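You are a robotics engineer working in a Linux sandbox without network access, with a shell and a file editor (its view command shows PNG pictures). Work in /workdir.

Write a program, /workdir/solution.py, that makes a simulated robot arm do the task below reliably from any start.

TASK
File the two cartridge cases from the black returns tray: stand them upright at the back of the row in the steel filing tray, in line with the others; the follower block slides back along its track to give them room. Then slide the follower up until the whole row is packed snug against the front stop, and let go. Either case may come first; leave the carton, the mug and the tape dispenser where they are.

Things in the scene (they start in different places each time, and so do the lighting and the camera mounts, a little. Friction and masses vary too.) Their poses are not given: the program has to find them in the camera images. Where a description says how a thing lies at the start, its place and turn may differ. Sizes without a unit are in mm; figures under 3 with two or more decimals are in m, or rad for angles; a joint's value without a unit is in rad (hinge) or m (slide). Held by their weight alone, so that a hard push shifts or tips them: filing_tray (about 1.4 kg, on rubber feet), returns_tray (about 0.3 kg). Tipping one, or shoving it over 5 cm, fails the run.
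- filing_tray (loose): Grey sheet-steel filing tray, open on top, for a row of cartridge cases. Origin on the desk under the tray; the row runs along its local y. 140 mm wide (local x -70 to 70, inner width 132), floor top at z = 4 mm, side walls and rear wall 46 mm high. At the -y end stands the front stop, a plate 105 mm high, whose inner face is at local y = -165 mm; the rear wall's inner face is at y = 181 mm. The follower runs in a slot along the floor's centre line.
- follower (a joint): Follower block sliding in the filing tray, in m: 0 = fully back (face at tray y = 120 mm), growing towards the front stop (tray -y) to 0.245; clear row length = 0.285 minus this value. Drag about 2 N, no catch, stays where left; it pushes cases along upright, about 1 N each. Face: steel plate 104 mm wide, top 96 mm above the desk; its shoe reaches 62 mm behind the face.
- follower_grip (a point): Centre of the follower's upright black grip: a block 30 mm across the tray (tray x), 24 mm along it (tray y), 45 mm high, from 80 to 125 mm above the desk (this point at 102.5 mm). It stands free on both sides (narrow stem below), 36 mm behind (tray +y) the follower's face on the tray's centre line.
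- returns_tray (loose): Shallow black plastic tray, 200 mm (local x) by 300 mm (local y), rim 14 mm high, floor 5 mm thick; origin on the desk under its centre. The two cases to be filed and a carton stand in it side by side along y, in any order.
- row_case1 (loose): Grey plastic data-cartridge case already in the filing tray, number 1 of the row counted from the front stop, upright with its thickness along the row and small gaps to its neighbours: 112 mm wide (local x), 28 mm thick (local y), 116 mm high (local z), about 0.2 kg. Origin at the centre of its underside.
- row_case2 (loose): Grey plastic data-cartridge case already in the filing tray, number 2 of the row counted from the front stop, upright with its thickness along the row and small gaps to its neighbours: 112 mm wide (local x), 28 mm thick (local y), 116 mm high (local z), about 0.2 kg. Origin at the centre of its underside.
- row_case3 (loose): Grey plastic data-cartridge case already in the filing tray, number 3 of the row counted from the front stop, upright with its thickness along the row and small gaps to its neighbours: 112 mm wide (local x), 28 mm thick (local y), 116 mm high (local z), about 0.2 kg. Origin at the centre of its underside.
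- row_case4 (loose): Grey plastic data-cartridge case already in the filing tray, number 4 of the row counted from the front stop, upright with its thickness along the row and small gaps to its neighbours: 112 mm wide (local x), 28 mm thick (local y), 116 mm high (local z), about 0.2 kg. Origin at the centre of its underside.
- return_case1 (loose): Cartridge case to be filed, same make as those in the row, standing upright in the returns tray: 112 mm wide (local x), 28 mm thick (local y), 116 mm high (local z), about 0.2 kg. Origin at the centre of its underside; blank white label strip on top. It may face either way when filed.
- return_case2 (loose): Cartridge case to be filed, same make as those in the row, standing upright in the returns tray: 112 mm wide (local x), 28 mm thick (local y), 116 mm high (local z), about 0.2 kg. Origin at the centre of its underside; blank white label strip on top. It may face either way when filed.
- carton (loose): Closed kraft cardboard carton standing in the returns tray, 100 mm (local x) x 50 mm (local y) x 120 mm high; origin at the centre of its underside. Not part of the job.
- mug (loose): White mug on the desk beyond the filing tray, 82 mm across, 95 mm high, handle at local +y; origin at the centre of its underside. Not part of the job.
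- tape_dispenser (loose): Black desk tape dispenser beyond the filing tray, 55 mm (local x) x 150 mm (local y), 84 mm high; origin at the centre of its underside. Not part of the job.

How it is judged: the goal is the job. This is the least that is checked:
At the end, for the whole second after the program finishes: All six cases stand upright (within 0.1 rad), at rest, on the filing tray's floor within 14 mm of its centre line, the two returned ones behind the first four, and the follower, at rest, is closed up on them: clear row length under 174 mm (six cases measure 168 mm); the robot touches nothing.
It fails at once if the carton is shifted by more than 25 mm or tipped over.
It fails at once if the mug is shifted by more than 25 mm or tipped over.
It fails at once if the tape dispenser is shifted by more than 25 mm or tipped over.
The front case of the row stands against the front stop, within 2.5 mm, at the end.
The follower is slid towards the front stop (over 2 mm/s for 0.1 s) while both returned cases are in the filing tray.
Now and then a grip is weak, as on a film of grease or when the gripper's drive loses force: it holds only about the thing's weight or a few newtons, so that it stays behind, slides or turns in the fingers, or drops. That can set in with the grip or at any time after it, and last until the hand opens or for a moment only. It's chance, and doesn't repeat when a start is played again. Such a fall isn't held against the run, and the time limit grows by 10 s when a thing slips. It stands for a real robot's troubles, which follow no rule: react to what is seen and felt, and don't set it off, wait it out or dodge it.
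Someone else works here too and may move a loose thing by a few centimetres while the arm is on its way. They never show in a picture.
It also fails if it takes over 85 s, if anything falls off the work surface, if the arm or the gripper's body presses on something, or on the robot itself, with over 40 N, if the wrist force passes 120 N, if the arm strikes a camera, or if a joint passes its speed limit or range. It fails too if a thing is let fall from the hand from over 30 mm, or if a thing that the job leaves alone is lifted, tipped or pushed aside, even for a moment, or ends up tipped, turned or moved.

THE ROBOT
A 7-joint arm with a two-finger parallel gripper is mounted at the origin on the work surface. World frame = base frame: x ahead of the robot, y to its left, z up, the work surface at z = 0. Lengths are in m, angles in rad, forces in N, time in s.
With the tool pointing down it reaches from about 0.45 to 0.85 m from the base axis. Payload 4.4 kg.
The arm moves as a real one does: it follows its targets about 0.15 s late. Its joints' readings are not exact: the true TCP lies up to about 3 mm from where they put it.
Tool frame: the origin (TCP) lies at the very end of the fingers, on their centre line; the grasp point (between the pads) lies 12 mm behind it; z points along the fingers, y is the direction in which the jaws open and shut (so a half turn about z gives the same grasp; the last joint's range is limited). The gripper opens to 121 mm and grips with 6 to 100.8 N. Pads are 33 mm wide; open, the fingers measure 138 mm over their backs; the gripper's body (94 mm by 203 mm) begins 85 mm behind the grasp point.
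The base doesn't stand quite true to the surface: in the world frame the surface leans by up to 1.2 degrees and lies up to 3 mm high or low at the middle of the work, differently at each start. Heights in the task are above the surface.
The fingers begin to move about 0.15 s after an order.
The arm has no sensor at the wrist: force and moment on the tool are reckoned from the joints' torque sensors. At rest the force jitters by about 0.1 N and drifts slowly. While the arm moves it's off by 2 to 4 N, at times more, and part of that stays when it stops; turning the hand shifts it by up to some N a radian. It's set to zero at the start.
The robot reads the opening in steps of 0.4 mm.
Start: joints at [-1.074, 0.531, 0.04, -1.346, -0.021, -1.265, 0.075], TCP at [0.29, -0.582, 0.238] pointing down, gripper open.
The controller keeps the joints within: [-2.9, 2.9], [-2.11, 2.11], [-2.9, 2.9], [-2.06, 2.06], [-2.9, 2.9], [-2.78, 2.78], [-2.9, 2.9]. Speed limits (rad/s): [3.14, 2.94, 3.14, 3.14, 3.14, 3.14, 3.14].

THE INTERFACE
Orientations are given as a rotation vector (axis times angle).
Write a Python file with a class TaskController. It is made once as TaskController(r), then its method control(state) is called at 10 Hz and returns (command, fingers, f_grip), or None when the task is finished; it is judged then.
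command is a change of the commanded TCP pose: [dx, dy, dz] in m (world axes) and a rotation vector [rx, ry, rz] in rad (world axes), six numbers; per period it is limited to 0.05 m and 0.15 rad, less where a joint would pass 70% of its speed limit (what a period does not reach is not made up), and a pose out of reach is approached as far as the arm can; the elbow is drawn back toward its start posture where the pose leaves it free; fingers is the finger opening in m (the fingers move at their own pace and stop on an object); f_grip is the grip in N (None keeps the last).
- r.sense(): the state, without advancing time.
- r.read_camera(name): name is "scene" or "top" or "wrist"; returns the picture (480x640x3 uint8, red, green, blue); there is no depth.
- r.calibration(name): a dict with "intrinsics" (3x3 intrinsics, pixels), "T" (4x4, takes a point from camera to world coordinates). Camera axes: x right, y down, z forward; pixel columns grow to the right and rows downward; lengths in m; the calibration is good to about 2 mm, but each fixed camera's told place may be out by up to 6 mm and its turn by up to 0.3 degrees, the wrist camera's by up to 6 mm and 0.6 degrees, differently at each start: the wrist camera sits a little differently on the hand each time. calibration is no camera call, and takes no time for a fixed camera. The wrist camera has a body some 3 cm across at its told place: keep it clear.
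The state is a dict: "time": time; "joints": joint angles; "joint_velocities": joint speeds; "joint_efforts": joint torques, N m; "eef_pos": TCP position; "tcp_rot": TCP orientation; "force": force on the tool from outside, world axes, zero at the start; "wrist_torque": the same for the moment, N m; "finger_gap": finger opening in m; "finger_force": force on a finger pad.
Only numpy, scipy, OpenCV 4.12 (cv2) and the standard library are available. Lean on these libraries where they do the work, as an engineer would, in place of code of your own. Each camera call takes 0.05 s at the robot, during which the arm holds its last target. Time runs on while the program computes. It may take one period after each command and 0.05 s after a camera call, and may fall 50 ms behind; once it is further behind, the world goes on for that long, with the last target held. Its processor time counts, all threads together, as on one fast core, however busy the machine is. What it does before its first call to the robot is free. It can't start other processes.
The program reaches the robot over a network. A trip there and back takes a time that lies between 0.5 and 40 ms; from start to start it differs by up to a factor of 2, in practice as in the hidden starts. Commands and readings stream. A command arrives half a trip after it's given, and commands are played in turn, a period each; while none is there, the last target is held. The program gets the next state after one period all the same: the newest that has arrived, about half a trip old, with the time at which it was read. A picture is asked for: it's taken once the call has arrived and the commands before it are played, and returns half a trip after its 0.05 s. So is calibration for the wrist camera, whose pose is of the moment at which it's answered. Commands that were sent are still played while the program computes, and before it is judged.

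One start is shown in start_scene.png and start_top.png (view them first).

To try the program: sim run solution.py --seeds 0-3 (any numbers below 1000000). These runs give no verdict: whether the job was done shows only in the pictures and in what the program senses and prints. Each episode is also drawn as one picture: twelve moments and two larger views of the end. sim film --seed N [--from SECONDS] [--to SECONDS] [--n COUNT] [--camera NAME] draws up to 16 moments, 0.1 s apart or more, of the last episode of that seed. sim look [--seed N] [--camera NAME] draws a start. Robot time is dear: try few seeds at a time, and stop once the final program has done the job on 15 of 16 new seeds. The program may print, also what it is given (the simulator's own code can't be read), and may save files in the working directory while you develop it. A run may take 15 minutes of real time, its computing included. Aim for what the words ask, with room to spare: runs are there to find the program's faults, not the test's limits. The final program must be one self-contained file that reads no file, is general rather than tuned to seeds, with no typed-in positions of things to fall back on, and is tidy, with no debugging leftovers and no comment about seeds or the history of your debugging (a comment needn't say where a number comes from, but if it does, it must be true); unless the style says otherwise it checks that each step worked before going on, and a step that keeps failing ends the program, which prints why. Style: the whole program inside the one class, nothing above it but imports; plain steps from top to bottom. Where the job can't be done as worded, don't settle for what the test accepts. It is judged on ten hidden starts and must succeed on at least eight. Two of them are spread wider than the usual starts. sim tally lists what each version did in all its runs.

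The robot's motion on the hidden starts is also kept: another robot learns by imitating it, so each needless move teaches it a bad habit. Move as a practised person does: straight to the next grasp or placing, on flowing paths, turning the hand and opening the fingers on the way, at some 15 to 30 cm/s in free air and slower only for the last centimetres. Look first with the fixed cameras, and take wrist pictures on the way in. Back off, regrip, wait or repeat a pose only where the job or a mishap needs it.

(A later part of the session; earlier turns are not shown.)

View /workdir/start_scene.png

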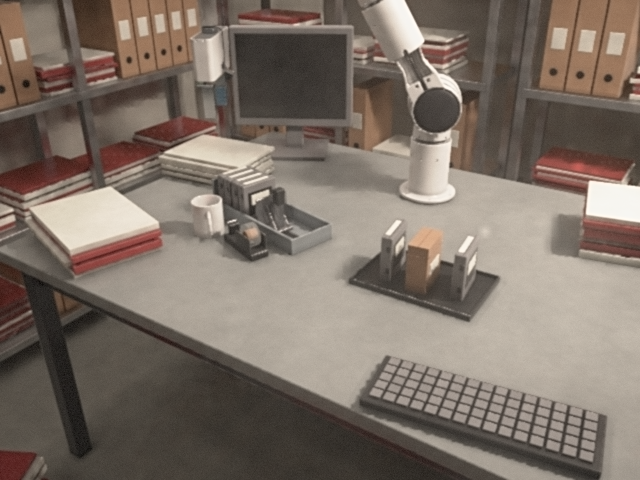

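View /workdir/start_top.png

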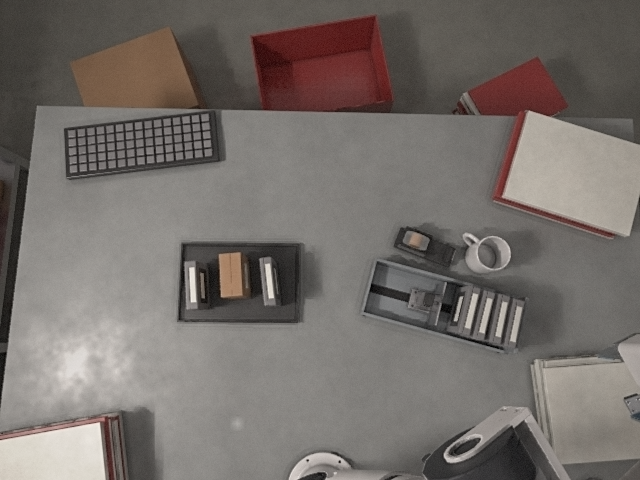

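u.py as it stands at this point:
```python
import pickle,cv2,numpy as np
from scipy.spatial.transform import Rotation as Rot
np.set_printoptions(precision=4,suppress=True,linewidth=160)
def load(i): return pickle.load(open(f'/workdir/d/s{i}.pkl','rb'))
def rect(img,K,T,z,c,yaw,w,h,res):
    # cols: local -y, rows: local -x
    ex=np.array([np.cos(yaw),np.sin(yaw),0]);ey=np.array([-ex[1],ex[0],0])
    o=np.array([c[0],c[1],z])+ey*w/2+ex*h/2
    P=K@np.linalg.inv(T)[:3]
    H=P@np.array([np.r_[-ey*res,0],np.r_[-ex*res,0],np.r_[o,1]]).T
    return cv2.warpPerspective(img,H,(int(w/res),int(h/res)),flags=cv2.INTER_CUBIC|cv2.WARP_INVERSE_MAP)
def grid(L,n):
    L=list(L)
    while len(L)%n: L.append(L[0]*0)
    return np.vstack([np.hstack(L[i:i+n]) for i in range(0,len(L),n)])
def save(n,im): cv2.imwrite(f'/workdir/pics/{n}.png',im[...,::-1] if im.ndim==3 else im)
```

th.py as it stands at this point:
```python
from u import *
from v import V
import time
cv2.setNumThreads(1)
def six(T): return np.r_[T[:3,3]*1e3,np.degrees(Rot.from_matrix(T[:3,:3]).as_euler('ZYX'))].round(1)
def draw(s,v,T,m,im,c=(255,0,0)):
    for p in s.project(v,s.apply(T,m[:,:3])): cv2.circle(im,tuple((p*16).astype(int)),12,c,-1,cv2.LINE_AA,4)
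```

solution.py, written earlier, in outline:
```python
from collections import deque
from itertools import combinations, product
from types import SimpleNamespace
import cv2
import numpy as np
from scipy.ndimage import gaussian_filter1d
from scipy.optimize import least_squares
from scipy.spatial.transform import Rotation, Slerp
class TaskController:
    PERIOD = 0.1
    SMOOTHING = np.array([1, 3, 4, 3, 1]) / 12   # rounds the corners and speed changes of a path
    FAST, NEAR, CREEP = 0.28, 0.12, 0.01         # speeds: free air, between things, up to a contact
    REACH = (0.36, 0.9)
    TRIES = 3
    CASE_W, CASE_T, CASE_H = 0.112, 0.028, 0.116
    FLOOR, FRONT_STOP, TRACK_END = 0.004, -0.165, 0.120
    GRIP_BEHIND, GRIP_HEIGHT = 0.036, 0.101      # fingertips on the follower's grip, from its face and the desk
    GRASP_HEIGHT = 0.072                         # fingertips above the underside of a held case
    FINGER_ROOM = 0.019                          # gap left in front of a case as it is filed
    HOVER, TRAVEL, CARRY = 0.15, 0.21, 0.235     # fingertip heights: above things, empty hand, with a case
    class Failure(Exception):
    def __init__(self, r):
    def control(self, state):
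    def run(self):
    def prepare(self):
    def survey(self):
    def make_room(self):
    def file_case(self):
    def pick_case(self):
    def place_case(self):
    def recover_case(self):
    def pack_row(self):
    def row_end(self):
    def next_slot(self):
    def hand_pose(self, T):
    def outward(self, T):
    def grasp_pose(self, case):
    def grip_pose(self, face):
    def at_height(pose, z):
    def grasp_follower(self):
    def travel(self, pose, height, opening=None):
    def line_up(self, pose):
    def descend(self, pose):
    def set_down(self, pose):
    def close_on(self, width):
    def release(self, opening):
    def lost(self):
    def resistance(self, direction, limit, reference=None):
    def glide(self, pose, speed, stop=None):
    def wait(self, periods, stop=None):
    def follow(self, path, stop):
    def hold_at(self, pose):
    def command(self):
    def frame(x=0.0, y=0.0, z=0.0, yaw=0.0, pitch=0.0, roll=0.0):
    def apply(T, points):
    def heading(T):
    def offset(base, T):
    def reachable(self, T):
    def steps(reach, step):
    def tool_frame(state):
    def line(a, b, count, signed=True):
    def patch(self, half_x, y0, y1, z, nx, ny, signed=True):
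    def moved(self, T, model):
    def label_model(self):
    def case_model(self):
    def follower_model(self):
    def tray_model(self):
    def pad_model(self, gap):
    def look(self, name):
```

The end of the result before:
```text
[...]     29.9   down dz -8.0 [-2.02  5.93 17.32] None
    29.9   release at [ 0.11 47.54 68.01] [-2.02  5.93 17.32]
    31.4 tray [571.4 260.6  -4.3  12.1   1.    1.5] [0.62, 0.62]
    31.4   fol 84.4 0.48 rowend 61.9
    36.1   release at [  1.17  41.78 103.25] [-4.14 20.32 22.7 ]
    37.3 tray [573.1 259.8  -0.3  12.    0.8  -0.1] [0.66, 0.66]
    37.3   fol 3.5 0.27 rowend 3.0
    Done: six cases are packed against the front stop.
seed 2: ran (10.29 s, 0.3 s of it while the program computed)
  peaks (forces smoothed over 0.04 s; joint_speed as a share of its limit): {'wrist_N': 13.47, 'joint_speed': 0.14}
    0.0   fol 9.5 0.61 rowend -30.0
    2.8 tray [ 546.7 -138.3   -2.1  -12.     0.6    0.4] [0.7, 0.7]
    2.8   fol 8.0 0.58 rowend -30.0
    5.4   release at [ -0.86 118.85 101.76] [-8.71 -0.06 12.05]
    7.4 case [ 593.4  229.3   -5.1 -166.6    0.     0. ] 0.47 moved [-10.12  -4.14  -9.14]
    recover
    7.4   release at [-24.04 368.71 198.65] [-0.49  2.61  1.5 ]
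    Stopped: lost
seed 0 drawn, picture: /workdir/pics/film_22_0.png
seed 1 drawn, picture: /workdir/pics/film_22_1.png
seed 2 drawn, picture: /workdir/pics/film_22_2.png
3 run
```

```bash
cd /workdir; cat > show.py <<'E'
from u import *
import sys
L=[]
for a in sys.argv[1:]:
    i,*k=a.split(':');log,V,fin,*_=pickle.load(open(f'd/run{i}.pkl','rb'))
    I=[v['image'] for v in V]+[f[1] for f in fin]
    L+=[I[int(j)] for j in k[0].split(',')] if k else I
save('w',grid(L,3))
E
cat > tr.py <<'E'
from u import *
import sys
np.set_printoptions(precision=1)
log=pickle.load(open(f'd/run{sys.argv[1]}.pkl','rb'))[0]
for st,c,o,h in log:
    if float(sys.argv[2])<st['time']<float(sys.argv[3]):print('%.2f'%st['time'],st['eef_pos']*1e3,(c[:3]-st['eef_pos'])*1e3,st['force'],'%.1f %.1f'%(st['finger_gap']*1e3,st['finger_force']))
E
python3 show.py 0:1,2,3,4,5,6,7,8 2:2; python3 tr.py 0 3.5 6;echo; python3 tr.py 0 8.5 15;echo; python3 tr.py 0 27 31; echo;python3 tr.py 1 16.4 18.5;echo; python3 tr.py 1 32.5 36.5
```

View /workdir/pics/w.png

```text
3.52 [501.7 -75.9 148.3] [ -1.8   0.4 -32.2] [-7.3  0.1  0.9] 40.0 0.0
3.62 [500.3 -76.6 137. ] [ -0.4   1.2 -29.2] [-7.3 -1.3 -0.3] 40.0 0.0
3.73 [499.8 -76.8 125.5] [  0.1   1.4 -21.7] [-7.1 -1.  -0.7] 40.0 0.0
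3.83 [499.6 -76.4 115. ] [  0.3   1.  -12.2] [-6.6 -1.5 -0.7] 40.0 0.0
3.92 [499.5 -76.  107.6] [ 0.4  0.6 -4.9] [-7.2 -1.1 -0.5] 40.0 0.0
4.03 [499.7 -75.9 104.2] [ 0.2  0.4 -1.5] [-7.4 -0.6  0.1] 40.0 0.0
4.12 [499.6 -75.8 103.2] [ 0.3  0.4 -0.5] [-7.2 -0.7  0.4] 39.6 0.0
4.22 [499.2 -75.7 103. ] [ 0.7  0.3 -0.3] [-7.1 -0.5  0.3] 28.6 0.0
4.33 [499.3 -75.6 103. ] [ 0.6  0.2 -0.3] [-8.9 -0.2  1.3] 23.9 40.0
4.42 [499.3 -75.7 103. ] [ 0.8  1.3 -0.3] [-10.3   0.5   3.3] 23.9 40.0
4.53 [499.4 -75.6 103. ] [ 2.   5.8 -0.3] [-11.1   0.6   4.2] 23.9 40.0
4.62 [499.4 -75.6 103. ] [ 4.4 14.6 -0.1] [-12.2  -1.8   4.4] 23.9 40.0
4.72 [499.8 -74.1 103. ] [ 7.2 25.4 -0.1] [-12.8  -2.5   4.8] 23.9 40.0
4.83 [501.1 -68.8 103.1] [ 9.5 33.5  0.1] [-13.5  -3.5   4.3] 23.9 40.0
4.92 [503.4 -59.6 103.2] [10.7 37.6  0.1] [-14.   -3.    4.8] 23.9 40.0
5.03 [506.4 -47.4 103.3] [10.9 37.7  0.1] [-15.5  -3.1   6.1] 23.9 40.0
5.12 [509.7 -34.1 103.4] [10.  33.3  0. ] [-16.   -3.2   7.5] 23.9 40.0
5.22 [513.  -20.9 103.6] [ 7.9 24.6 -0.1] [-16.7  -3.1  10.3] 23.9 40.0
5.33 [515.9  -9.4 103.7] [ 5.3 14.2 -0.2] [-16.6  -1.8   9.4] 23.9 40.0
5.42 [518.   -1.2 103.8] [ 3.2  6.  -0.3] [-16.9  -1.9  11.3] 23.9 40.0
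5.53 [519.    3.  103.8] [ 2.2  1.8 -0.3] [-16.7  -2.3  11.1] 23.9 40.0
5.62 [519.3   4.2 103.9] [ 1.9  0.6 -0.4] [-16.9  -2.1  10.5] 23.9 40.0
5.72 [519.3   4.4 103.9] [ 1.8  0.4 -0.3] [-16.3  -2.2   6.2] 23.9 6.0
5.83 [521.9   4.6 104. ] [-0.7  0.2  1.1] [-7.5 -1.4 -1.1] 34.9 0.0
5.92 [522.    4.5 103.9] [-0.9  0.3  7.5] [-7.7 -1.4 -1.2] 39.2 0.0

8.52 [514.4 230.9  91.3] [ -0.1   0.3 -20.3] [-6.8 -1.7  1. ] 47.8 0.0
8.62 [514.2 230.8  81.5] [  0.1   0.4 -11.5] [-6.9 -2.   0. ] 47.8 0.0
8.72 [514.1 230.7  74.7] [ 0.2  0.5 -4.7] [-7.  -1.6  0.3] 47.8 0.0
8.82 [514.2 230.7  71.5] [ 0.1  0.5 -1.4] [-7.1 -1.1  0. ] 47.8 0.0
8.92 [514.4 230.8  70.7] [-0.1  0.4 -0.7] [-7.  -1.3  0.6] 47.8 0.0
9.02 [514.4 230.7  70.6] [-0.   0.4 -0.6] [-7.1 -1.3  0.7] 36.5 0.0
9.12 [514.2 230.8  70.6] [ 0.1  0.4 -0.5] [-7.2 -1.1  3. ] 27.8 39.8
9.22 [514.2 230.7  70.5] [0.1 0.4 1.2] [-8.9 -1.9  5.4] 27.8 39.8
9.32 [514.2 230.7  70.5] [0.2 0.4 8.1] [-9.5 -1.9  5.9] 27.8 39.8
9.42 [514.2 230.8  70.7] [ 0.1  0.4 21.7] [-7.1 -1.5 -2.2] 27.8 39.8
9.52 [513.6 230.5  73. ] [ 0.7  0.7 38.3] [-6.8 -1.8 -5. ] 27.8 39.8
9.62 [513.4 230.4  81.5] [ 0.9  0.8 50.4] [-7.1 -2.2 -5.5] 27.8 39.8
9.72 [514.  230.6  96.8] [ 0.4  0.6 55.7] [-7.3 -3.  -5.5] 27.8 39.8
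9.82 [514.5 230.8 115.9] [-0.2  0.4 57.2] [-6.3 -2.3 -3.8] 27.8 39.8
9.92 [514.8 231.  136.5] [-0.5  0.2 57.2] [-6.7 -2.4 -2.1] 27.8 39.8
10.02 [514.8 231.  157.2] [-0.7 -2.2 55.4] [-8.4 -2.7 -4.1] 27.8 39.8
10.12 [514.9 231.  177.8] [ -1.3 -11.7  48.6] [-6.3 -0.4 -3.5] 27.8 39.8
10.22 [514.6 230.8 197.8] [ -2.3 -30.3  35.5] [-6.7 -1.4 -4.1] 27.8 39.8
10.32 [514.1 227.2 215.1] [ -3.6 -52.7  19.9] [-6.4 -0.5 -2.7] 27.8 39.8
10.42 [513.4 215.7 227.1] [ -4.8 -69.6   7.9] [-6.8  1.5 -2.3] 27.8 39.8
10.52 [512.8 195.1 233.5] [ -6.2 -77.3   1.5] [-6.9  1.9 -2.9] 27.8 39.8
10.62 [510.4 168.3 235.5] [ -5.7 -78.9  -0.5] [-6.9  0.4 -2.1] 27.8 39.8
10.72 [508.5 140.  236. ] [ -5.7 -78.9  -1. ] [-6.7 -0.3 -1. ] 27.8 39.8
10.82 [506.6 111.5 236.1] [ -5.7 -78.8  -1.1] [-7.  -0.3 -1.8] 27.8 39.8
10.92 [504.7  83.2 236.1] [ -5.7 -78.8  -1.1] [-6.5  0.8 -3.4] 27.8 39.8
11.02 [502.7  54.8 236.1] [ -5.7 -78.8  -1.1] [-6.1 -0.  -4.1] 27.8 39.8
11.12 [500.8  26.5 236.1] [ -5.7 -78.8  -1.1] [-7.8 -0.9 -4.4] 27.8 39.8
11.22 [498.8  -1.8 236.1] [ -5.5 -76.6  -1.6] [-7.8 -0.1 -4.8] 27.8 39.8
11.32 [496.8 -30.1 236.3] [ -4.8 -67.2  -3.9] [-6.9 -0.5 -3.8] 27.8 39.8
11.42 [494.  -57.7 236. ] [ -2.7 -49.   -7.8] [-7.1 -0.6 -3.7] 27.8 39.8
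11.52 [492.1 -81.8 234.9] [ -0.9 -27.3 -12.4] [-6.6 -1.  -3.3] 27.8 39.8
11.62 [490.9 -98.8 232.4] [  0.5 -10.1 -16.2] [-7.3 -0.8 -2.4] 27.8 39.8
11.92 [ 491.1 -109.2  223.1] [  0.9   0.5 -14.3] [-5.3 -0.5 -2.2] 27.8 39.8
12.02 [ 491.9 -108.8  221. ] [  0.9   0.6 -21.7] [-5.6 -1.5 -1.9] 27.8 39.8
12.12 [ 492.1 -108.5  215.1] [  1.2   0.5 -27.8] [-5.5 -0.9 -1.6] 27.8 39.8
12.22 [ 492.5 -108.3  206.8] [  1.    0.4 -33.2] [-6.2 -0.8 -2. ] 27.8 39.8
12.32 [ 493.2 -108.3  196.4] [  0.3   0.4 -37. ] [-6.6  0.3 -1.5] 27.8 39.8
12.42 [ 493.6 -108.3  183.9] [ -0.2   0.4 -38.6] [-7.8 -0.5 -1.7] 27.8 39.8
12.52 [ 493.6 -108.2  170.2] [ -0.1   0.3 -39.2] [-5.5 -0.4 -1.9] 27.8 39.8
12.62 [ 493.5 -108.2  156.2] [ -0.    0.4 -39.4] [-5.9 -0.4 -1.5] 27.8 39.8
12.72 [ 493.5 -108.2  142. ] [  0.    0.3 -38.4] [-5.9 -0.3 -2.1] 27.8 39.8
12.82 [ 493.5 -108.2  127.9] [  0.    0.3 -34.4] [-5.2  0.1 -1.9] 27.8 39.8
12.92 [ 493.4 -108.2  114.1] [  0.1   0.3 -26.6] [-6.1 -1.6 -1.8] 27.8 39.8
13.02 [ 493.2 -108.2  101.8] [  0.3   0.3 -17.3] [-5.2 -1.9 -2.2] 27.8 39.8
13.12 [ 493.1 -108.2   92.7] [  0.4   0.3 -10.2] [-5.7 -1.  -1.8] 27.8 39.8
13.22 [ 493.3 -108.2   87.4] [ 0.2  0.3 -6.8] [-5.8 -1.3 -1.7] 27.8 39.8
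13.32 [ 493.6 -108.3   84.7] [-0.1  0.4 -5.7] [-6.5 -2.1 -1.5] 27.8 39.8
13.42 [ 493.8 -108.3   82.9] [-0.4  0.4 -5.3] [-7.3 -1.5 -1.2] 27.8 39.8
13.52 [ 493.8 -108.3   81.1] [-0.3  0.4 -4.9] [-7.5 -1.1 -1. ] 27.8 39.8
13.62 [ 493.7 -108.3   79.3] [-0.3  0.4 -4.6] [-7.2 -1.5 -1.4] 27.8 39.8
13.72 [ 493.7 -108.3   77.7] [-0.2  0.4 -4.4] [-7.  -1.7 -1.7] 27.8 39.8
13.82 [ 493.6 -108.3   76.2] [-0.2  0.4 -4.4] [-6.6 -1.7 -1.6] 27.8 39.8
13.92 [ 493.7 -108.2   74.8] [-0.2  0.3 -4.3] [-7.1 -1.3 -1.3] 27.8 39.8
14.02 [ 493.6 -108.3   73.3] [-0.1  0.4 -4.3] [-7.2 -1.  -1.3] 27.8 39.8
14.12 [ 493.6 -108.3   71.9] [-0.1  0.4 -4.3] [-7.2 -1.  -1.2] 27.8 39.8
14.22 [ 493.6 -108.2   70.4] [-0.1  0.3 -4.2] [-7.4 -1.  -1.2] 27.8 39.8
14.32 [ 493.6 -108.2   69. ] [-0.1  0.3 -4.3] [-7.6 -0.9 -1.1] 27.8 39.8
14.42 [ 493.6 -108.3   67.6] [-0.1  0.4 -4.3] [-8.  -0.6  2.1] 27.8 39.8
14.52 [ 493.5 -108.3   67. ] [ 0.   0.4 -5. ] [-13.    1.7  22.7] 27.8 39.8
14.62 [ 493.7 -108.3   66.8] [-0.2  0.4 -5.8] [-16.7   3.9  39.5] 27.8 39.9
14.72 [ 493.9 -108.1   66.5] [-0.4  0.2 -6. ] [-9.1  1.7  8.7] 28.2 1.5
14.82 [ 494.7 -108.4   63.3] [-1.2  0.5 -1.2] [-7.1 -1.5  0. ] 36.1 0.0
14.92 [ 493.6 -108.2   61.3] [-0.1  0.3  7.4] [-6.3 -1.9  0.3] 37.6 0.0

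27.02 [522.3   3.1 104.3] [ 0.2  0.4 -1.5] [-6.7 -2.   0. ] 40.0 0.0
27.12 [522.6   3.1 103.6] [-0.1  0.4 -0.7] [-6.7 -1.8 -0.2] 39.6 0.0
27.22 [522.7   3.2 103.4] [-0.3  0.3 -0.6] [-6.7 -1.8 -0.1] 28.6 0.0
27.32 [522.8   3.4 103.3] [-0.3  0.2 -0.5] [-7.2 -2.4  2.6] 23.9 40.0
27.42 [522.8   3.3 103.3] [-0.5 -0.5 -0.5] [-7.9 -1.9  5.9] 23.9 40.0
27.52 [522.8   3.3 103.3] [-1.2 -3.  -0.5] [-8.6 -1.6  7.8] 23.9 40.0
27.62 [522.8   3.3 103.3] [-2.5 -8.  -0.5] [-7.7 -0.4  6.9] 23.9 40.0
27.72 [522.6   2.8 103.3] [ -4.2 -14.4  -0.5] [-7.1  1.2  6.6] 23.9 40.0
27.82 [521.9  -0.1 103.3] [ -5.5 -19.2  -0.5] [-7.1  1.6  6. ] 23.9 40.0
27.92 [520.7  -5.  103.2] [ -6.3 -21.9  -0.4] [-6.8  2.5  5.7] 23.9 40.0
28.02 [519.1 -11.4 103.1] [ -6.7 -23.1  -0.4] [-6.8  2.5  5.2] 23.9 39.9
28.12 [517.3 -18.7 103.1] [ -6.9 -23.4  -0.4] [-6.2  3.   4.5] 23.9 39.9
28.22 [515.3 -26.7 103. ] [ -6.9 -22.9  -0.3] [-5.5  2.6  2.1] 23.9 40.0
28.32 [513.2 -35.1 102.9] [ -6.7 -21.6  -0.3] [-3.7  3.3  0.5] 23.9 40.0
28.42 [511.1 -43.2 102.8] [ -6.1 -18.9  -0.2] [-1.5  2.6 -1.6] 23.9 40.0
28.52 [509.2 -51.  102.8] [ -5.  -14.3  -0.1] [-0.1  1.5 -3.7] 23.9 40.0
28.62 [507.6 -57.6 102.7] [-3.8 -9.3 -0.1] [ 0.8  2.3 -4.9] 23.9 40.0
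28.72 [506.4 -62.3 102.6] [-2.8 -5.4 -0. ] [ 1.8  3.3 -5.3] 23.9 40.0
28.82 [505.7 -65.2 102.6] [-2.4 -3.4  0. ] [ 1.2  4.5 -5.5] 23.9 40.0
28.92 [505.3 -66.8 102.6] [-2.2 -2.6  0. ] [ 1.2  4.3 -5.3] 23.9 40.0
29.02 [505.  -67.8 102.6] [-2.1 -2.3  0. ] [ 1.4  4.4 -5.2] 23.9 40.0
29.12 [504.8 -68.6 102.6] [-2.  -2.2  0.1] [ 1.4  4.  -5.5] 23.9 40.0
29.22 [504.6 -69.4 102.6] [-2.  -2.1  0.1] [ 1.5  4.1 -6. ] 23.9 40.0
29.32 [504.4 -70.1 102.6] [-2.  -2.   0.1] [ 1.6  4.4 -6. ] 23.9 40.0
29.42 [504.2 -70.9 102.5] [-2.  -2.   0.1] [ 1.8  4.3 -6.3] 23.9 40.0
29.52 [504.1 -71.5 102.6] [-2. -2.  0.] [ 1.6  4.3 -6.4] 23.9 40.0
29.62 [503.9 -72.3 102.5] [-2.  -1.9  0.1] [ 1.5  4.3 -7. ] 23.9 40.0
29.72 [503.7 -73.  102.5] [-2.  -1.9  0.1] [ 2.   4.2 -7.3] 23.9 40.0
29.82 [503.5 -73.7 102.5] [-2.  -1.9  0.1] [ 1.8  6.2 -7.1] 23.9 40.0
29.92 [503.3 -73.9 102.5] [-1.9 -2.3  0.1] [ 0.8  7.9 -5.5] 23.9 40.0
30.02 [503.1 -74.2 102.5] [-1.9 -2.7  0.1] [ 0.5  8.7 -4.5] 23.9 40.0
30.12 [502.8 -74.6 102.5] [-1.9 -3.   0.1] [ 0.1  9.4 -3.4] 23.9 40.0
30.22 [502.6 -75.1 102.5] [-1.8 -3.2  0.1] [-0.3 10.  -2.6] 23.9 39.9
30.32 [502.3 -75.6 102.4] [-1.7 -3.4  0.1] [-0.7 10.5 -2.1] 23.9 39.9
30.42 [502.1 -76.1 102.5] [-1.7 -3.5  0.1] [-0.6 10.8 -1.8] 23.9 39.9
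30.52 [501.9 -76.7 102.4] [-1.6 -3.3  0.1] [-0.7 10.9 -1.5] 23.9 39.9
30.62 [501.6 -77.4 102.4] [-1.4 -2.9  0.2] [-0.2 10.6 -4.1] 23.9 6.0
30.72 [499.8 -80.1 102.4] [ 0.4 -0.2  1.8] [-5.5  0.6 -0.2] 34.1 0.0
30.82 [499.5 -81.2 102.5] [0.7 0.9 8.2] [-5.3  0.8  0.1] 37.6 0.0
30.92 [499.1 -81.5 103. ] [ 1.1  1.1 20.6] [-5.4  0.4 -0.2] 38.0 0.0

16.42 [574.3 261.5 141.7] [ -0.1   0.3 -38.9] [1.6 5.7 0.2] 27.8 39.8
16.52 [574.3 261.6 127.4] [ -0.1   0.3 -34.8] [ 1.3  6.6 -0.2] 27.8 39.8
16.62 [574.3 261.5 113.5] [ -0.1   0.3 -27. ] [1.5 7.6 0. ] 27.8 39.8
16.72 [574.1 261.4 101.1] [  0.1   0.4 -17.7] [0.7 6.7 0.1] 27.8 39.8
16.82 [574.  261.4  91.9] [  0.2   0.5 -10.4] [ 0.8  6.2 -0.7] 27.8 39.8
16.92 [574.1 261.4  86.5] [ 0.1  0.4 -6.9] [ 1.2  6.5 -0.7] 27.8 39.8
17.02 [574.4 261.5  83.8] [-0.2  0.3 -5.7] [ 0.8  6.2 -0.2] 27.8 39.8
17.12 [574.5 261.6  82. ] [-0.4  0.2 -5.4] [ 1.   6.5 -0. ] 27.8 39.8
17.22 [574.5 261.6  80.1] [-0.3  0.2 -5. ] [0.9 7.1 0.2] 27.8 39.8
17.32 [574.4 261.6  78.4] [-0.3  0.2 -4.7] [1.2 6.9 0.1] 27.8 39.8
17.42 [574.4 261.6  76.8] [-0.2  0.3 -4.5] [ 1.3  7.  -0.2] 27.8 39.8
17.52 [574.3 261.5  75.3] [-0.2  0.3 -4.4] [ 1.6  6.7 -0.1] 27.8 39.8
17.62 [574.3 261.5  73.8] [-0.1  0.3 -4.4] [ 1.3  7.1 -0.1] 27.8 39.8
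17.72 [574.3 261.5  72.3] [-0.2  0.3 -4.3] [ 1.3  7.4 -0.4] 27.8 39.8
17.82 [574.3 261.5  70.9] [-0.1  0.3 -4.3] [ 1.3  7.6 -0. ] 27.8 39.8
17.92 [574.3 261.5  69.4] [-0.1  0.3 -4.3] [1.6 7.8 0.1] 27.8 39.8
18.02 [574.3 261.5  68. ] [-0.2  0.3 -4.3] [1.  7.7 0. ] 27.8 39.8
18.12 [574.3 261.5  66.6] [-0.1  0.3 -4.3] [1.5 7.3 0.1] 27.8 39.8
18.22 [574.3 261.5  65.2] [-0.1  0.3 -4.2] [1.3 6.8 0.5] 27.8 39.8
18.32 [574.2 261.4  64.2] [-0.   0.4 -4.2] [-2.6  6.4 19. ] 27.8 39.8
18.42 [574.3 261.4  64.2] [-0.1  0.4 -4.6] [0.3 5.4 9.3] 28.2 3.7

32.51 [549.1 375.  110. ] [ -0.5   1.2 -10.3] [0.9 7.  1.6] 40.0 0.0
32.61 [548.9 375.1 103.8] [-0.2  1.  -4.2] [0.7 6.3 1.2] 40.0 0.0
32.71 [548.8 375.5 101. ] [-0.1  0.7 -1.3] [0.7 6.4 1.7] 40.0 0.0
32.81 [548.8 375.8 100.4] [-0.2  0.4 -0.7] [0.8 6.4 1.8] 39.6 0.0
32.91 [548.9 375.9 100.4] [-0.2  0.3 -0.7] [0.8 6.2 1.9] 28.6 0.0
33.01 [548.8 376.  100.4] [-0.2  0.2 -0.7] [1.  7.4 3.5] 23.9 39.9
33.11 [548.8 376.  100.4] [-0.1 -0.5 -0.7] [1.4 7.6 5.9] 23.9 39.9
33.21 [548.8 376.  100.4] [ 0.5 -3.1 -0.8] [1.  7.6 7.1] 23.9 39.9
33.31 [548.8 376.  100.4] [ 1.6 -8.4 -0.9] [1.1 8.3 7.5] 23.9 39.9
33.41 [548.9 375.7 100.3] [  3.1 -15.5  -1.1] [-0.2  8.5  9.7] 23.9 40.0
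33.51 [549.4 373.5 100.3] [  4.3 -21.2  -1.3] [-1.1  9.9 12.1] 23.9 40.0
33.61 [550.6 368.1 100.3] [  4.8 -23.8  -1.5] [-1.8 10.1 12.1] 23.9 40.0
33.71 [552.3 360.9 100.2] [  4.9 -24.6  -1.6] [-0.3  9.9 12. ] 23.9 40.0
33.81 [554.1 353.1 100.2] [  4.8 -24.7  -1.8] [-0.8 11.  13. ] 23.9 40.0
33.91 [555.8 345.3 100.2] [  4.7 -24.9  -1.9] [-1.2 10.2 14. ] 23.9 40.0
34.01 [557.6 337.3 100.1] [  4.5 -24.3  -2.1] [ 0.   9.4 15. ] 23.9 40.0
34.11 [559.4 329.6 100.1] [  3.9 -22.2  -2.2] [-0.3 10.5 16.5] 23.9 40.1
34.21 [561.2 321.8 100. ] [  2.8 -17.8  -2.2] [-0.7 10.4 18. ] 23.9 40.0
34.31 [562.7 314.9 100. ] [  1.6 -12.5  -2.3] [-1.2 10.  18.8] 23.9 40.1
34.41 [563.9 310.  100. ] [ 0.7 -8.5 -2.3] [-2.  10.6 19.6] 23.9 40.1
34.51 [564.5 307.  100. ] [ 0.2 -6.4 -2.3] [-1.7 10.7 20.2] 23.9 40.1
34.61 [564.8 305.6 100. ] [ 0.1 -5.8 -2.3] [-2.  11.2 21. ] 23.9 40.1
34.71 [565.  304.7  99.9] [ 0.  -5.6 -2.3] [-2.  11.2 21. ] 23.9 40.1
34.81 [565.2 304.  100. ] [-0.  -5.6 -2.3] [-1.6 11.5 21.1] 23.9 40.1
34.91 [565.4 303.4 100. ] [-0.  -5.6 -2.3] [-1.7 11.9 21.3] 23.9 40.1
35.01 [565.5 302.8 100. ] [ 0.  -5.8 -2.4] [-1.9 11.7 21.6] 23.9 40.1
35.11 [565.6 302.2 100. ] [ 0.  -5.8 -2.4] [-1.9 12.2 21.7] 23.9 40.1
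35.21 [565.8 301.5 100. ] [ 0.  -5.8 -2.4] [-2.  12.3 21.9] 23.9 40.1
35.31 [565.9 300.8 100. ] [ 0.  -5.8 -2.4] [-2.  12.2 22.1] 23.9 40.1
35.41 [566.1 300.1  99.9] [-0.  -5.8 -2.4] [-2.2 12.  22. ] 23.9 40.1
35.51 [566.2 299.5  99.9] [ 0.  -5.9 -2.4] [-2.6 13.2 22.3] 23.9 40.2
35.61 [566.2 299.5 100. ] [ 0.1 -6.6 -2.5] [-2.8 14.2 22.2] 23.9 40.2
35.71 [566.2 299.5  99.9] [ 0.3 -7.3 -2.4] [-3.1 15.4 22.4] 23.9 40.3
35.81 [566.2 299.5 100. ] [ 0.4 -8.  -2.5] [-3.3 16.7 22.6] 23.9 40.4
35.91 [566.2 299.5  99.9] [ 0.6 -8.7 -2.5] [-3.6 17.9 22.6] 23.9 40.5
36.01 [566.2 299.5 100. ] [ 0.7 -9.3 -2.5] [-4.  19.2 22.6] 23.9 40.5
36.11 [566.2 299.5  99.9] [  0.9 -10.   -2.5] [-4.1 20.3 22.7] 23.9 40.6
36.21 [566.2 299.5  99.9] [  1.  -10.5  -2.5] [-4.3 21.5 22.8] 24.3 40.7
36.31 [566.3 299.5  99.9] [  1.  -10.7  -2.5] [-1.1 21.5 13.2] 24.3 12.0
36.41 [566.7 294.6  98.6] [ 0.5 -5.8  0.5] [ 2.4 11.2  5.9] 34.5 2.6
```

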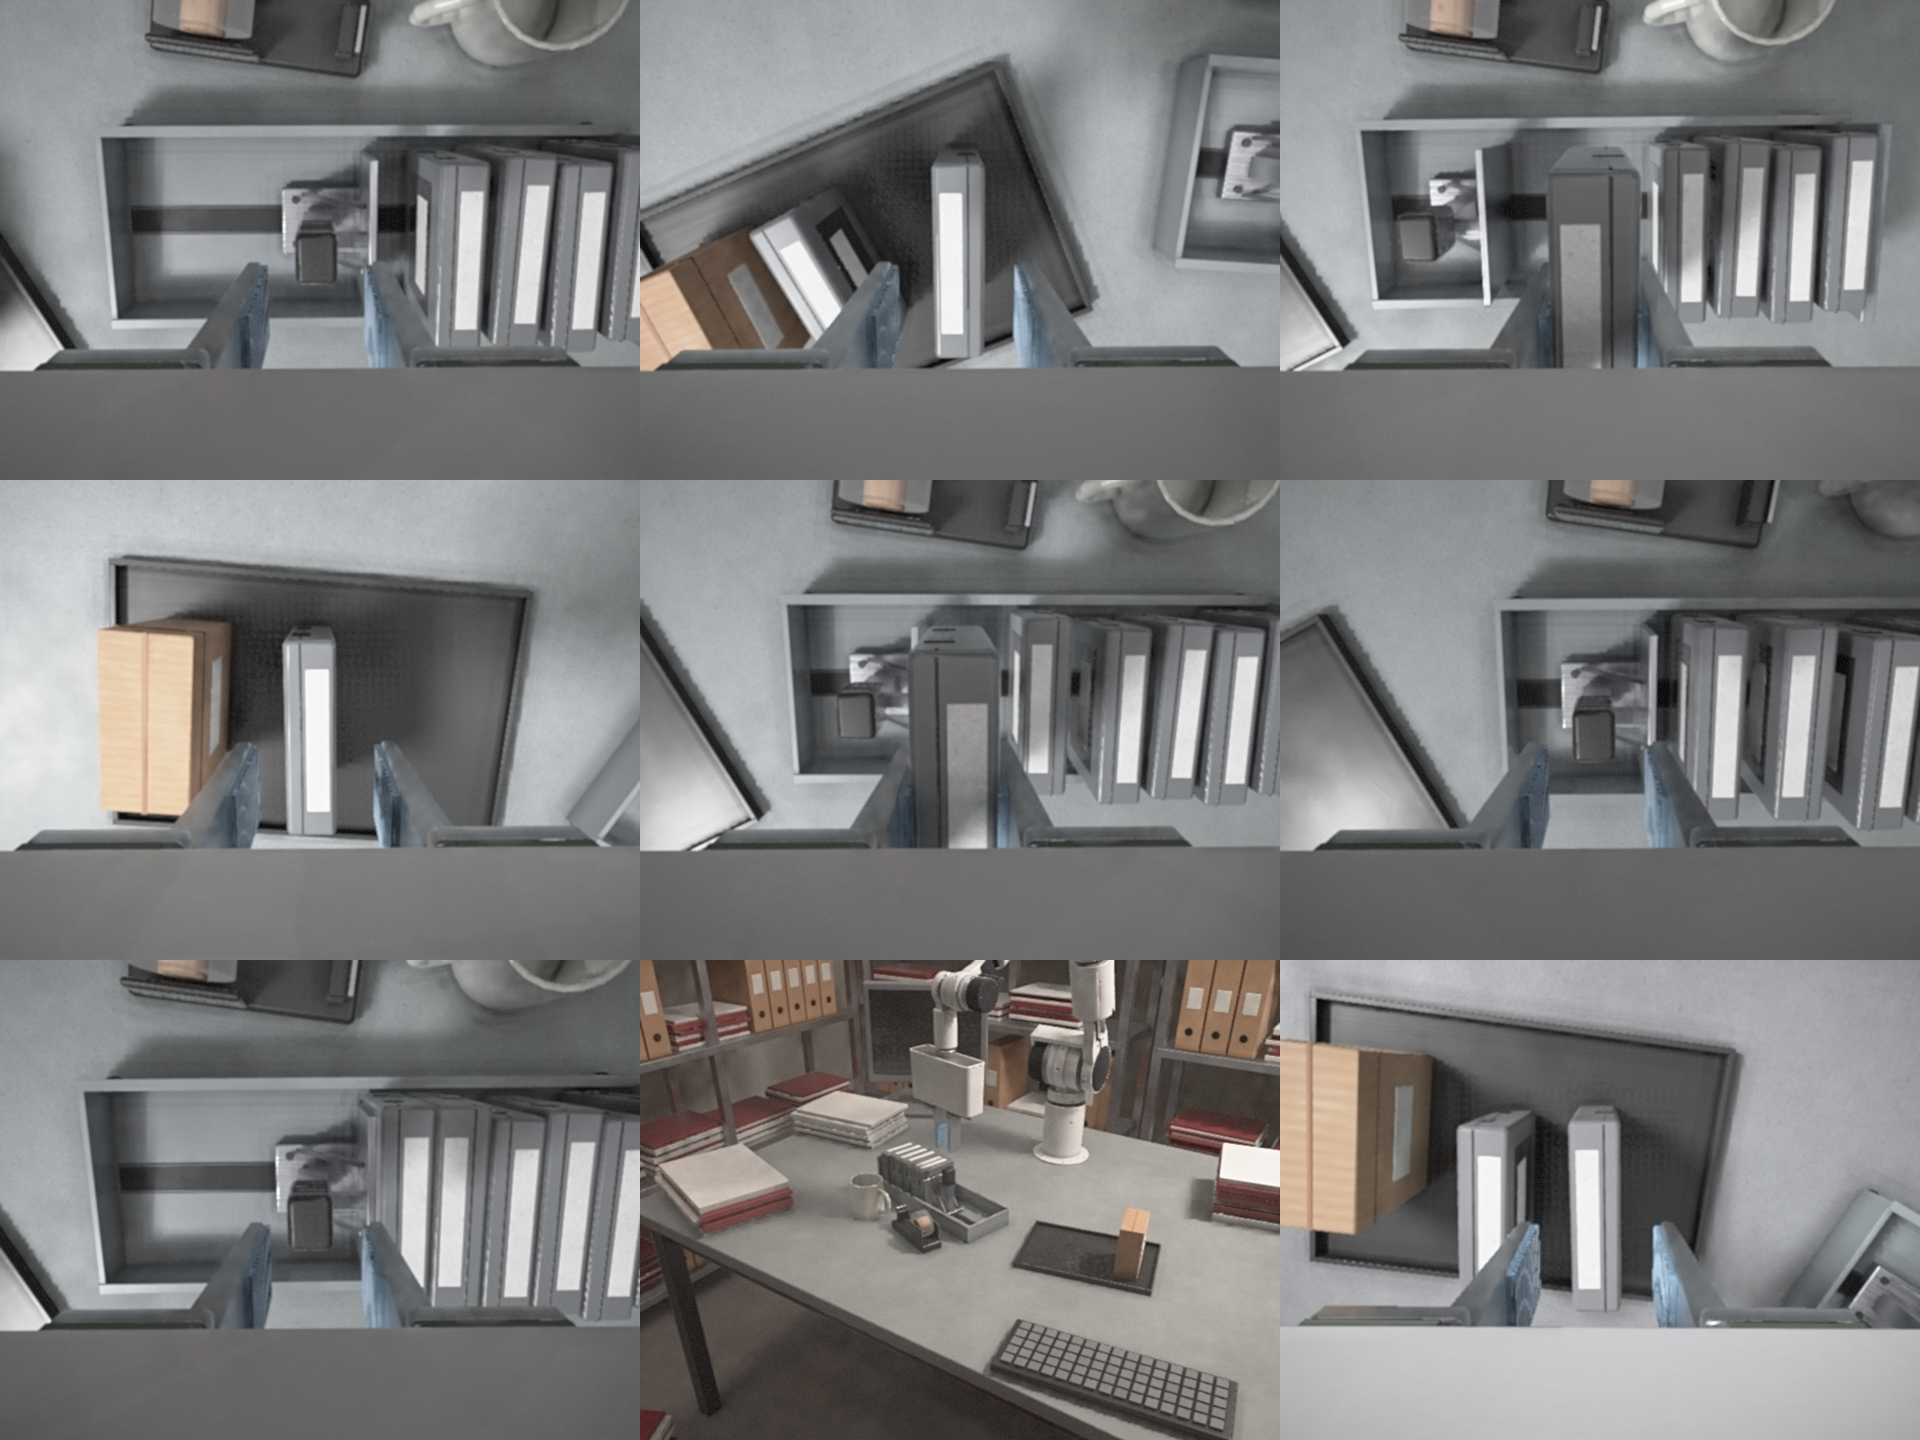

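```bash
cd /workdir; cat > th.py <<'E'
from u import *
import time
from solution import TaskController as V
def six(T): return np.r_[T[:3,3]*1e3,np.degrees(Rot.from_matrix(T[:3,:3]).as_euler('ZYX'))].round(1)
def draw(s,v,T,m,im,c=(255,0,0)):
    for p in s.project(v,s.apply(T,m[:,:3])): cv2.circle(im,tuple((p*16).astype(int)),12,c,-1,cv2.LINE_AA,4)
def get(i,k):
    log,VV,fin,K,M=pickle.load(open(f'/workdir/d/run{i}.pkl','rb'));d=VV[k];s=V(None);s.wrist_intrinsics,s.wrist_mount=K,M;s.state=d['st']
    for a in('tray','row','follower','returns'):setattr(s,a,d[a])
    if d['tool'] is not None: v=s.hand_view(d['image'],d['tool'],d['gap'])
    else: v=s.make_view(d['image'],np.eye(3),np.eye(4));v.P=d['P'];v.eye=d['eye']
    v.image=d['image'];return s,v
E
cat > t3.py <<'E'
from th import *
def peaks(s,v,T,ax,rng,oth,z=.116):
    xs=np.arange(*rng,.0001);P=np.array([[(x,y,z) if ax==0 else (y,x,z) for y in np.linspace(*oth,15)] for x in xs])
    g=np.gradient(s.sample(v.shade,s.project(v,s.apply(T,P))).mean(1));g=np.convolve(g,np.hanning(15),'same');A=abs(g)
    return [(round(float(xs[j]*1e3),1),round(float(g[j]),2)) for j in range(1,len(g)-1) if A[j]>.06 and A[j]>=A[j-1] and A[j]>A[j+1]]
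for i,k,w in((0,3,np.pi),(0,5,0),(1,3,0),(1,5,0)):
    s,v=get(i,k);T=v.tool@s.frame(z=-.063,yaw=w);sg=np.cos(w)
    print(peaks(s,v,T,1,(-.017,.017),(.02*sg,.035*sg)));print('  ',peaks(s,v,T,0,(-.07,.07),(-.008,0)))
for i,k in((0,2),(0,4),(1,2),(1,4)):
    s,v=get(i,k);T=min(s.returns,key=lambda T:np.linalg.norm(s.offset(T,v.tool)));T,_=s.fit_case(v,T,.03,.1)
    print(peaks(s,v,T,1,(-.017,.017),(-.03,.03)));print('  ',peaks(s,v,T,0,(-.07,.07),(-.008,0)))
for i,k in((0,0),(1,0),(2,0),(0,3),(1,3),(0,1),(1,1)):
    s,v=get(i,k)
    if k==0: s=get(i,1)[0]
    else: s.locate_tray(v);s.locate_follower(v)
    print('shoe',s.follower,peaks(s,v,s.tray@s.frame(y=s.follower),1,(.05,.075),(.014,.022),.012),peaks(s,v,s.tray@s.frame(y=s.follower),0,(-.04,.04),(.055,.06),.012))
E
python3 t3.py
```

```text
[(-12.6, -0.16), (-11.2, 0.09), (-9.2, 0.38), (2.9, -0.34), (5.7, -0.31), (6.7, 0.34), (13.4, -0.07), (14.5, 0.2)]
   [(-60.2, -0.1), (-58.8, -0.17), (-57.8, 0.15), (-43.4, 0.31), (44.2, -4.48)]
[(-15.1, 0.12), (-14.2, -0.21), (-13.2, 0.07), (-11.1, 0.35), (1.2, -0.38), (3.5, -0.34), (4.5, 0.32), (11.1, -0.08), (12.5, 0.17)]
   [(-44.2, 4.44), (-3.6, 0.35), (43.5, -0.32), (57.6, -0.14), (58.7, 0.12), (59.8, 0.1), (61.5, -0.08), (62.4, 0.08), (65.0, -0.08), (66.6, -0.19)]
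[(-16.5, -0.12), (-14.5, 0.11), (-13.5, -0.16), (-12.3, 0.09), (-9.8, 0.29), (2.5, -0.33), (4.9, -0.32), (6.1, 0.29), (13.7, 0.1)]
   [(-45.5, 4.37), (-2.7, 0.47), (43.1, -0.29), (57.6, -0.1), (58.8, 0.11), (63.9, -0.07), (65.0, 0.29)]
[(-12.5, 0.07), (-10.3, 0.27), (1.9, -0.3), (4.2, -0.31), (5.3, 0.31), (11.5, -0.06), (12.9, 0.27), (14.5, -0.21)]
   [(-45.5, 4.35), (-2.7, 0.48), (43.9, -0.25), (57.9, -0.08), (58.9, 0.07), (60.2, 0.08), (62.3, 0.06), (64.0, -0.12), (64.8, 0.08)]
[(-14.8, 0.33), (-12.9, 0.13), (-10.4, 0.15), (2.4, -0.2), (4.8, -0.16), (6.2, 0.18), (12.7, -0.13), (15.1, -0.23)]
   [(-69.5, -0.11), (-65.7, 0.11), (-58.6, 0.1), (-56.6, 0.15), (-42.0, 0.21), (42.0, -0.18), (57.5, -0.45), (59.2, 0.28), (64.4, -0.11)]
[(-14.7, 0.19), (-12.6, 0.16), (-10.8, 0.2), (2.8, -0.17), (4.4, -0.14), (5.8, 0.15), (11.3, 0.07), (12.9, -0.09), (14.7, -0.32)]
   [(-65.4, 0.17), (-57.8, -0.26), (-56.2, 0.2), (-41.9, 0.18), (42.0, -0.19), (55.8, -0.11), (58.1, -0.15), (65.5, -0.19), (68.2, 0.09)]
[(-14.5, 0.12), (-10.5, 0.2), (2.5, -0.2), (4.7, -0.16), (6.1, 0.17), (14.6, -0.12)]
   [(-59.5, -0.26), (-57.7, 0.41), (-55.1, -0.06), (-42.0, 0.21), (42.1, -0.2), (56.5, -0.13), (58.9, -0.17)]
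[(-14.4, 0.14), (-10.5, 0.2), (2.6, -0.19), (4.6, -0.15), (6.1, 0.16), (14.6, -0.13)]
   [(-69.3, -0.07), (-65.7, -0.32), (-63.3, 0.13), (-57.5, 0.29), (-42.0, 0.21), (42.0, -0.19), (56.2, -0.15), (57.8, 0.07), (59.2, -0.23)]
shoe 0.002249308996468082 [(50.6, -0.07), (53.1, 0.11)] [(-23.2, 0.07), (25.3, -0.09)]
shoe 0.008922991893581235 [(73.1, 0.14)] [(-24.6, 0.11), (-21.4, -0.07), (-1.3, -0.11), (9.9, -0.11), (37.7, 0.12)]
shoe 0.009468210454780038 [(52.4, 0.07), (58.9, 0.1), (62.2, -0.09)] [(-23.7, 0.09)]
shoe 0.08274930899646815 [(50.8, -0.1), (56.5, 0.11), (63.1, -0.17)] [(-38.5, -0.1), (3.3, 0.38), (19.4, 0.09), (25.1, -0.27), (28.1, 0.14)]
shoe 0.08192299189358129 [(51.0, -0.1), (57.4, 0.1), (63.6, -0.16)] [(-33.4, -0.13), (3.3, 0.38), (14.1, -0.08), (14.5, -0.08), (18.8, 0.08), (24.4, -0.27), (29.9, 0.08)]
shoe 0.0007493089964680865 [(50.4, -0.06), (55.2, 0.13), (63.0, -0.15)] [(-25.1, 0.08), (24.6, -0.23), (28.3, 0.12)]
shoe 0.007422991893581207 [(50.5, -0.08), (55.6, 0.11), (63.0, -0.14)] [(-25.6, 0.17), (24.4, -0.28), (29.5, 0.11)]
```

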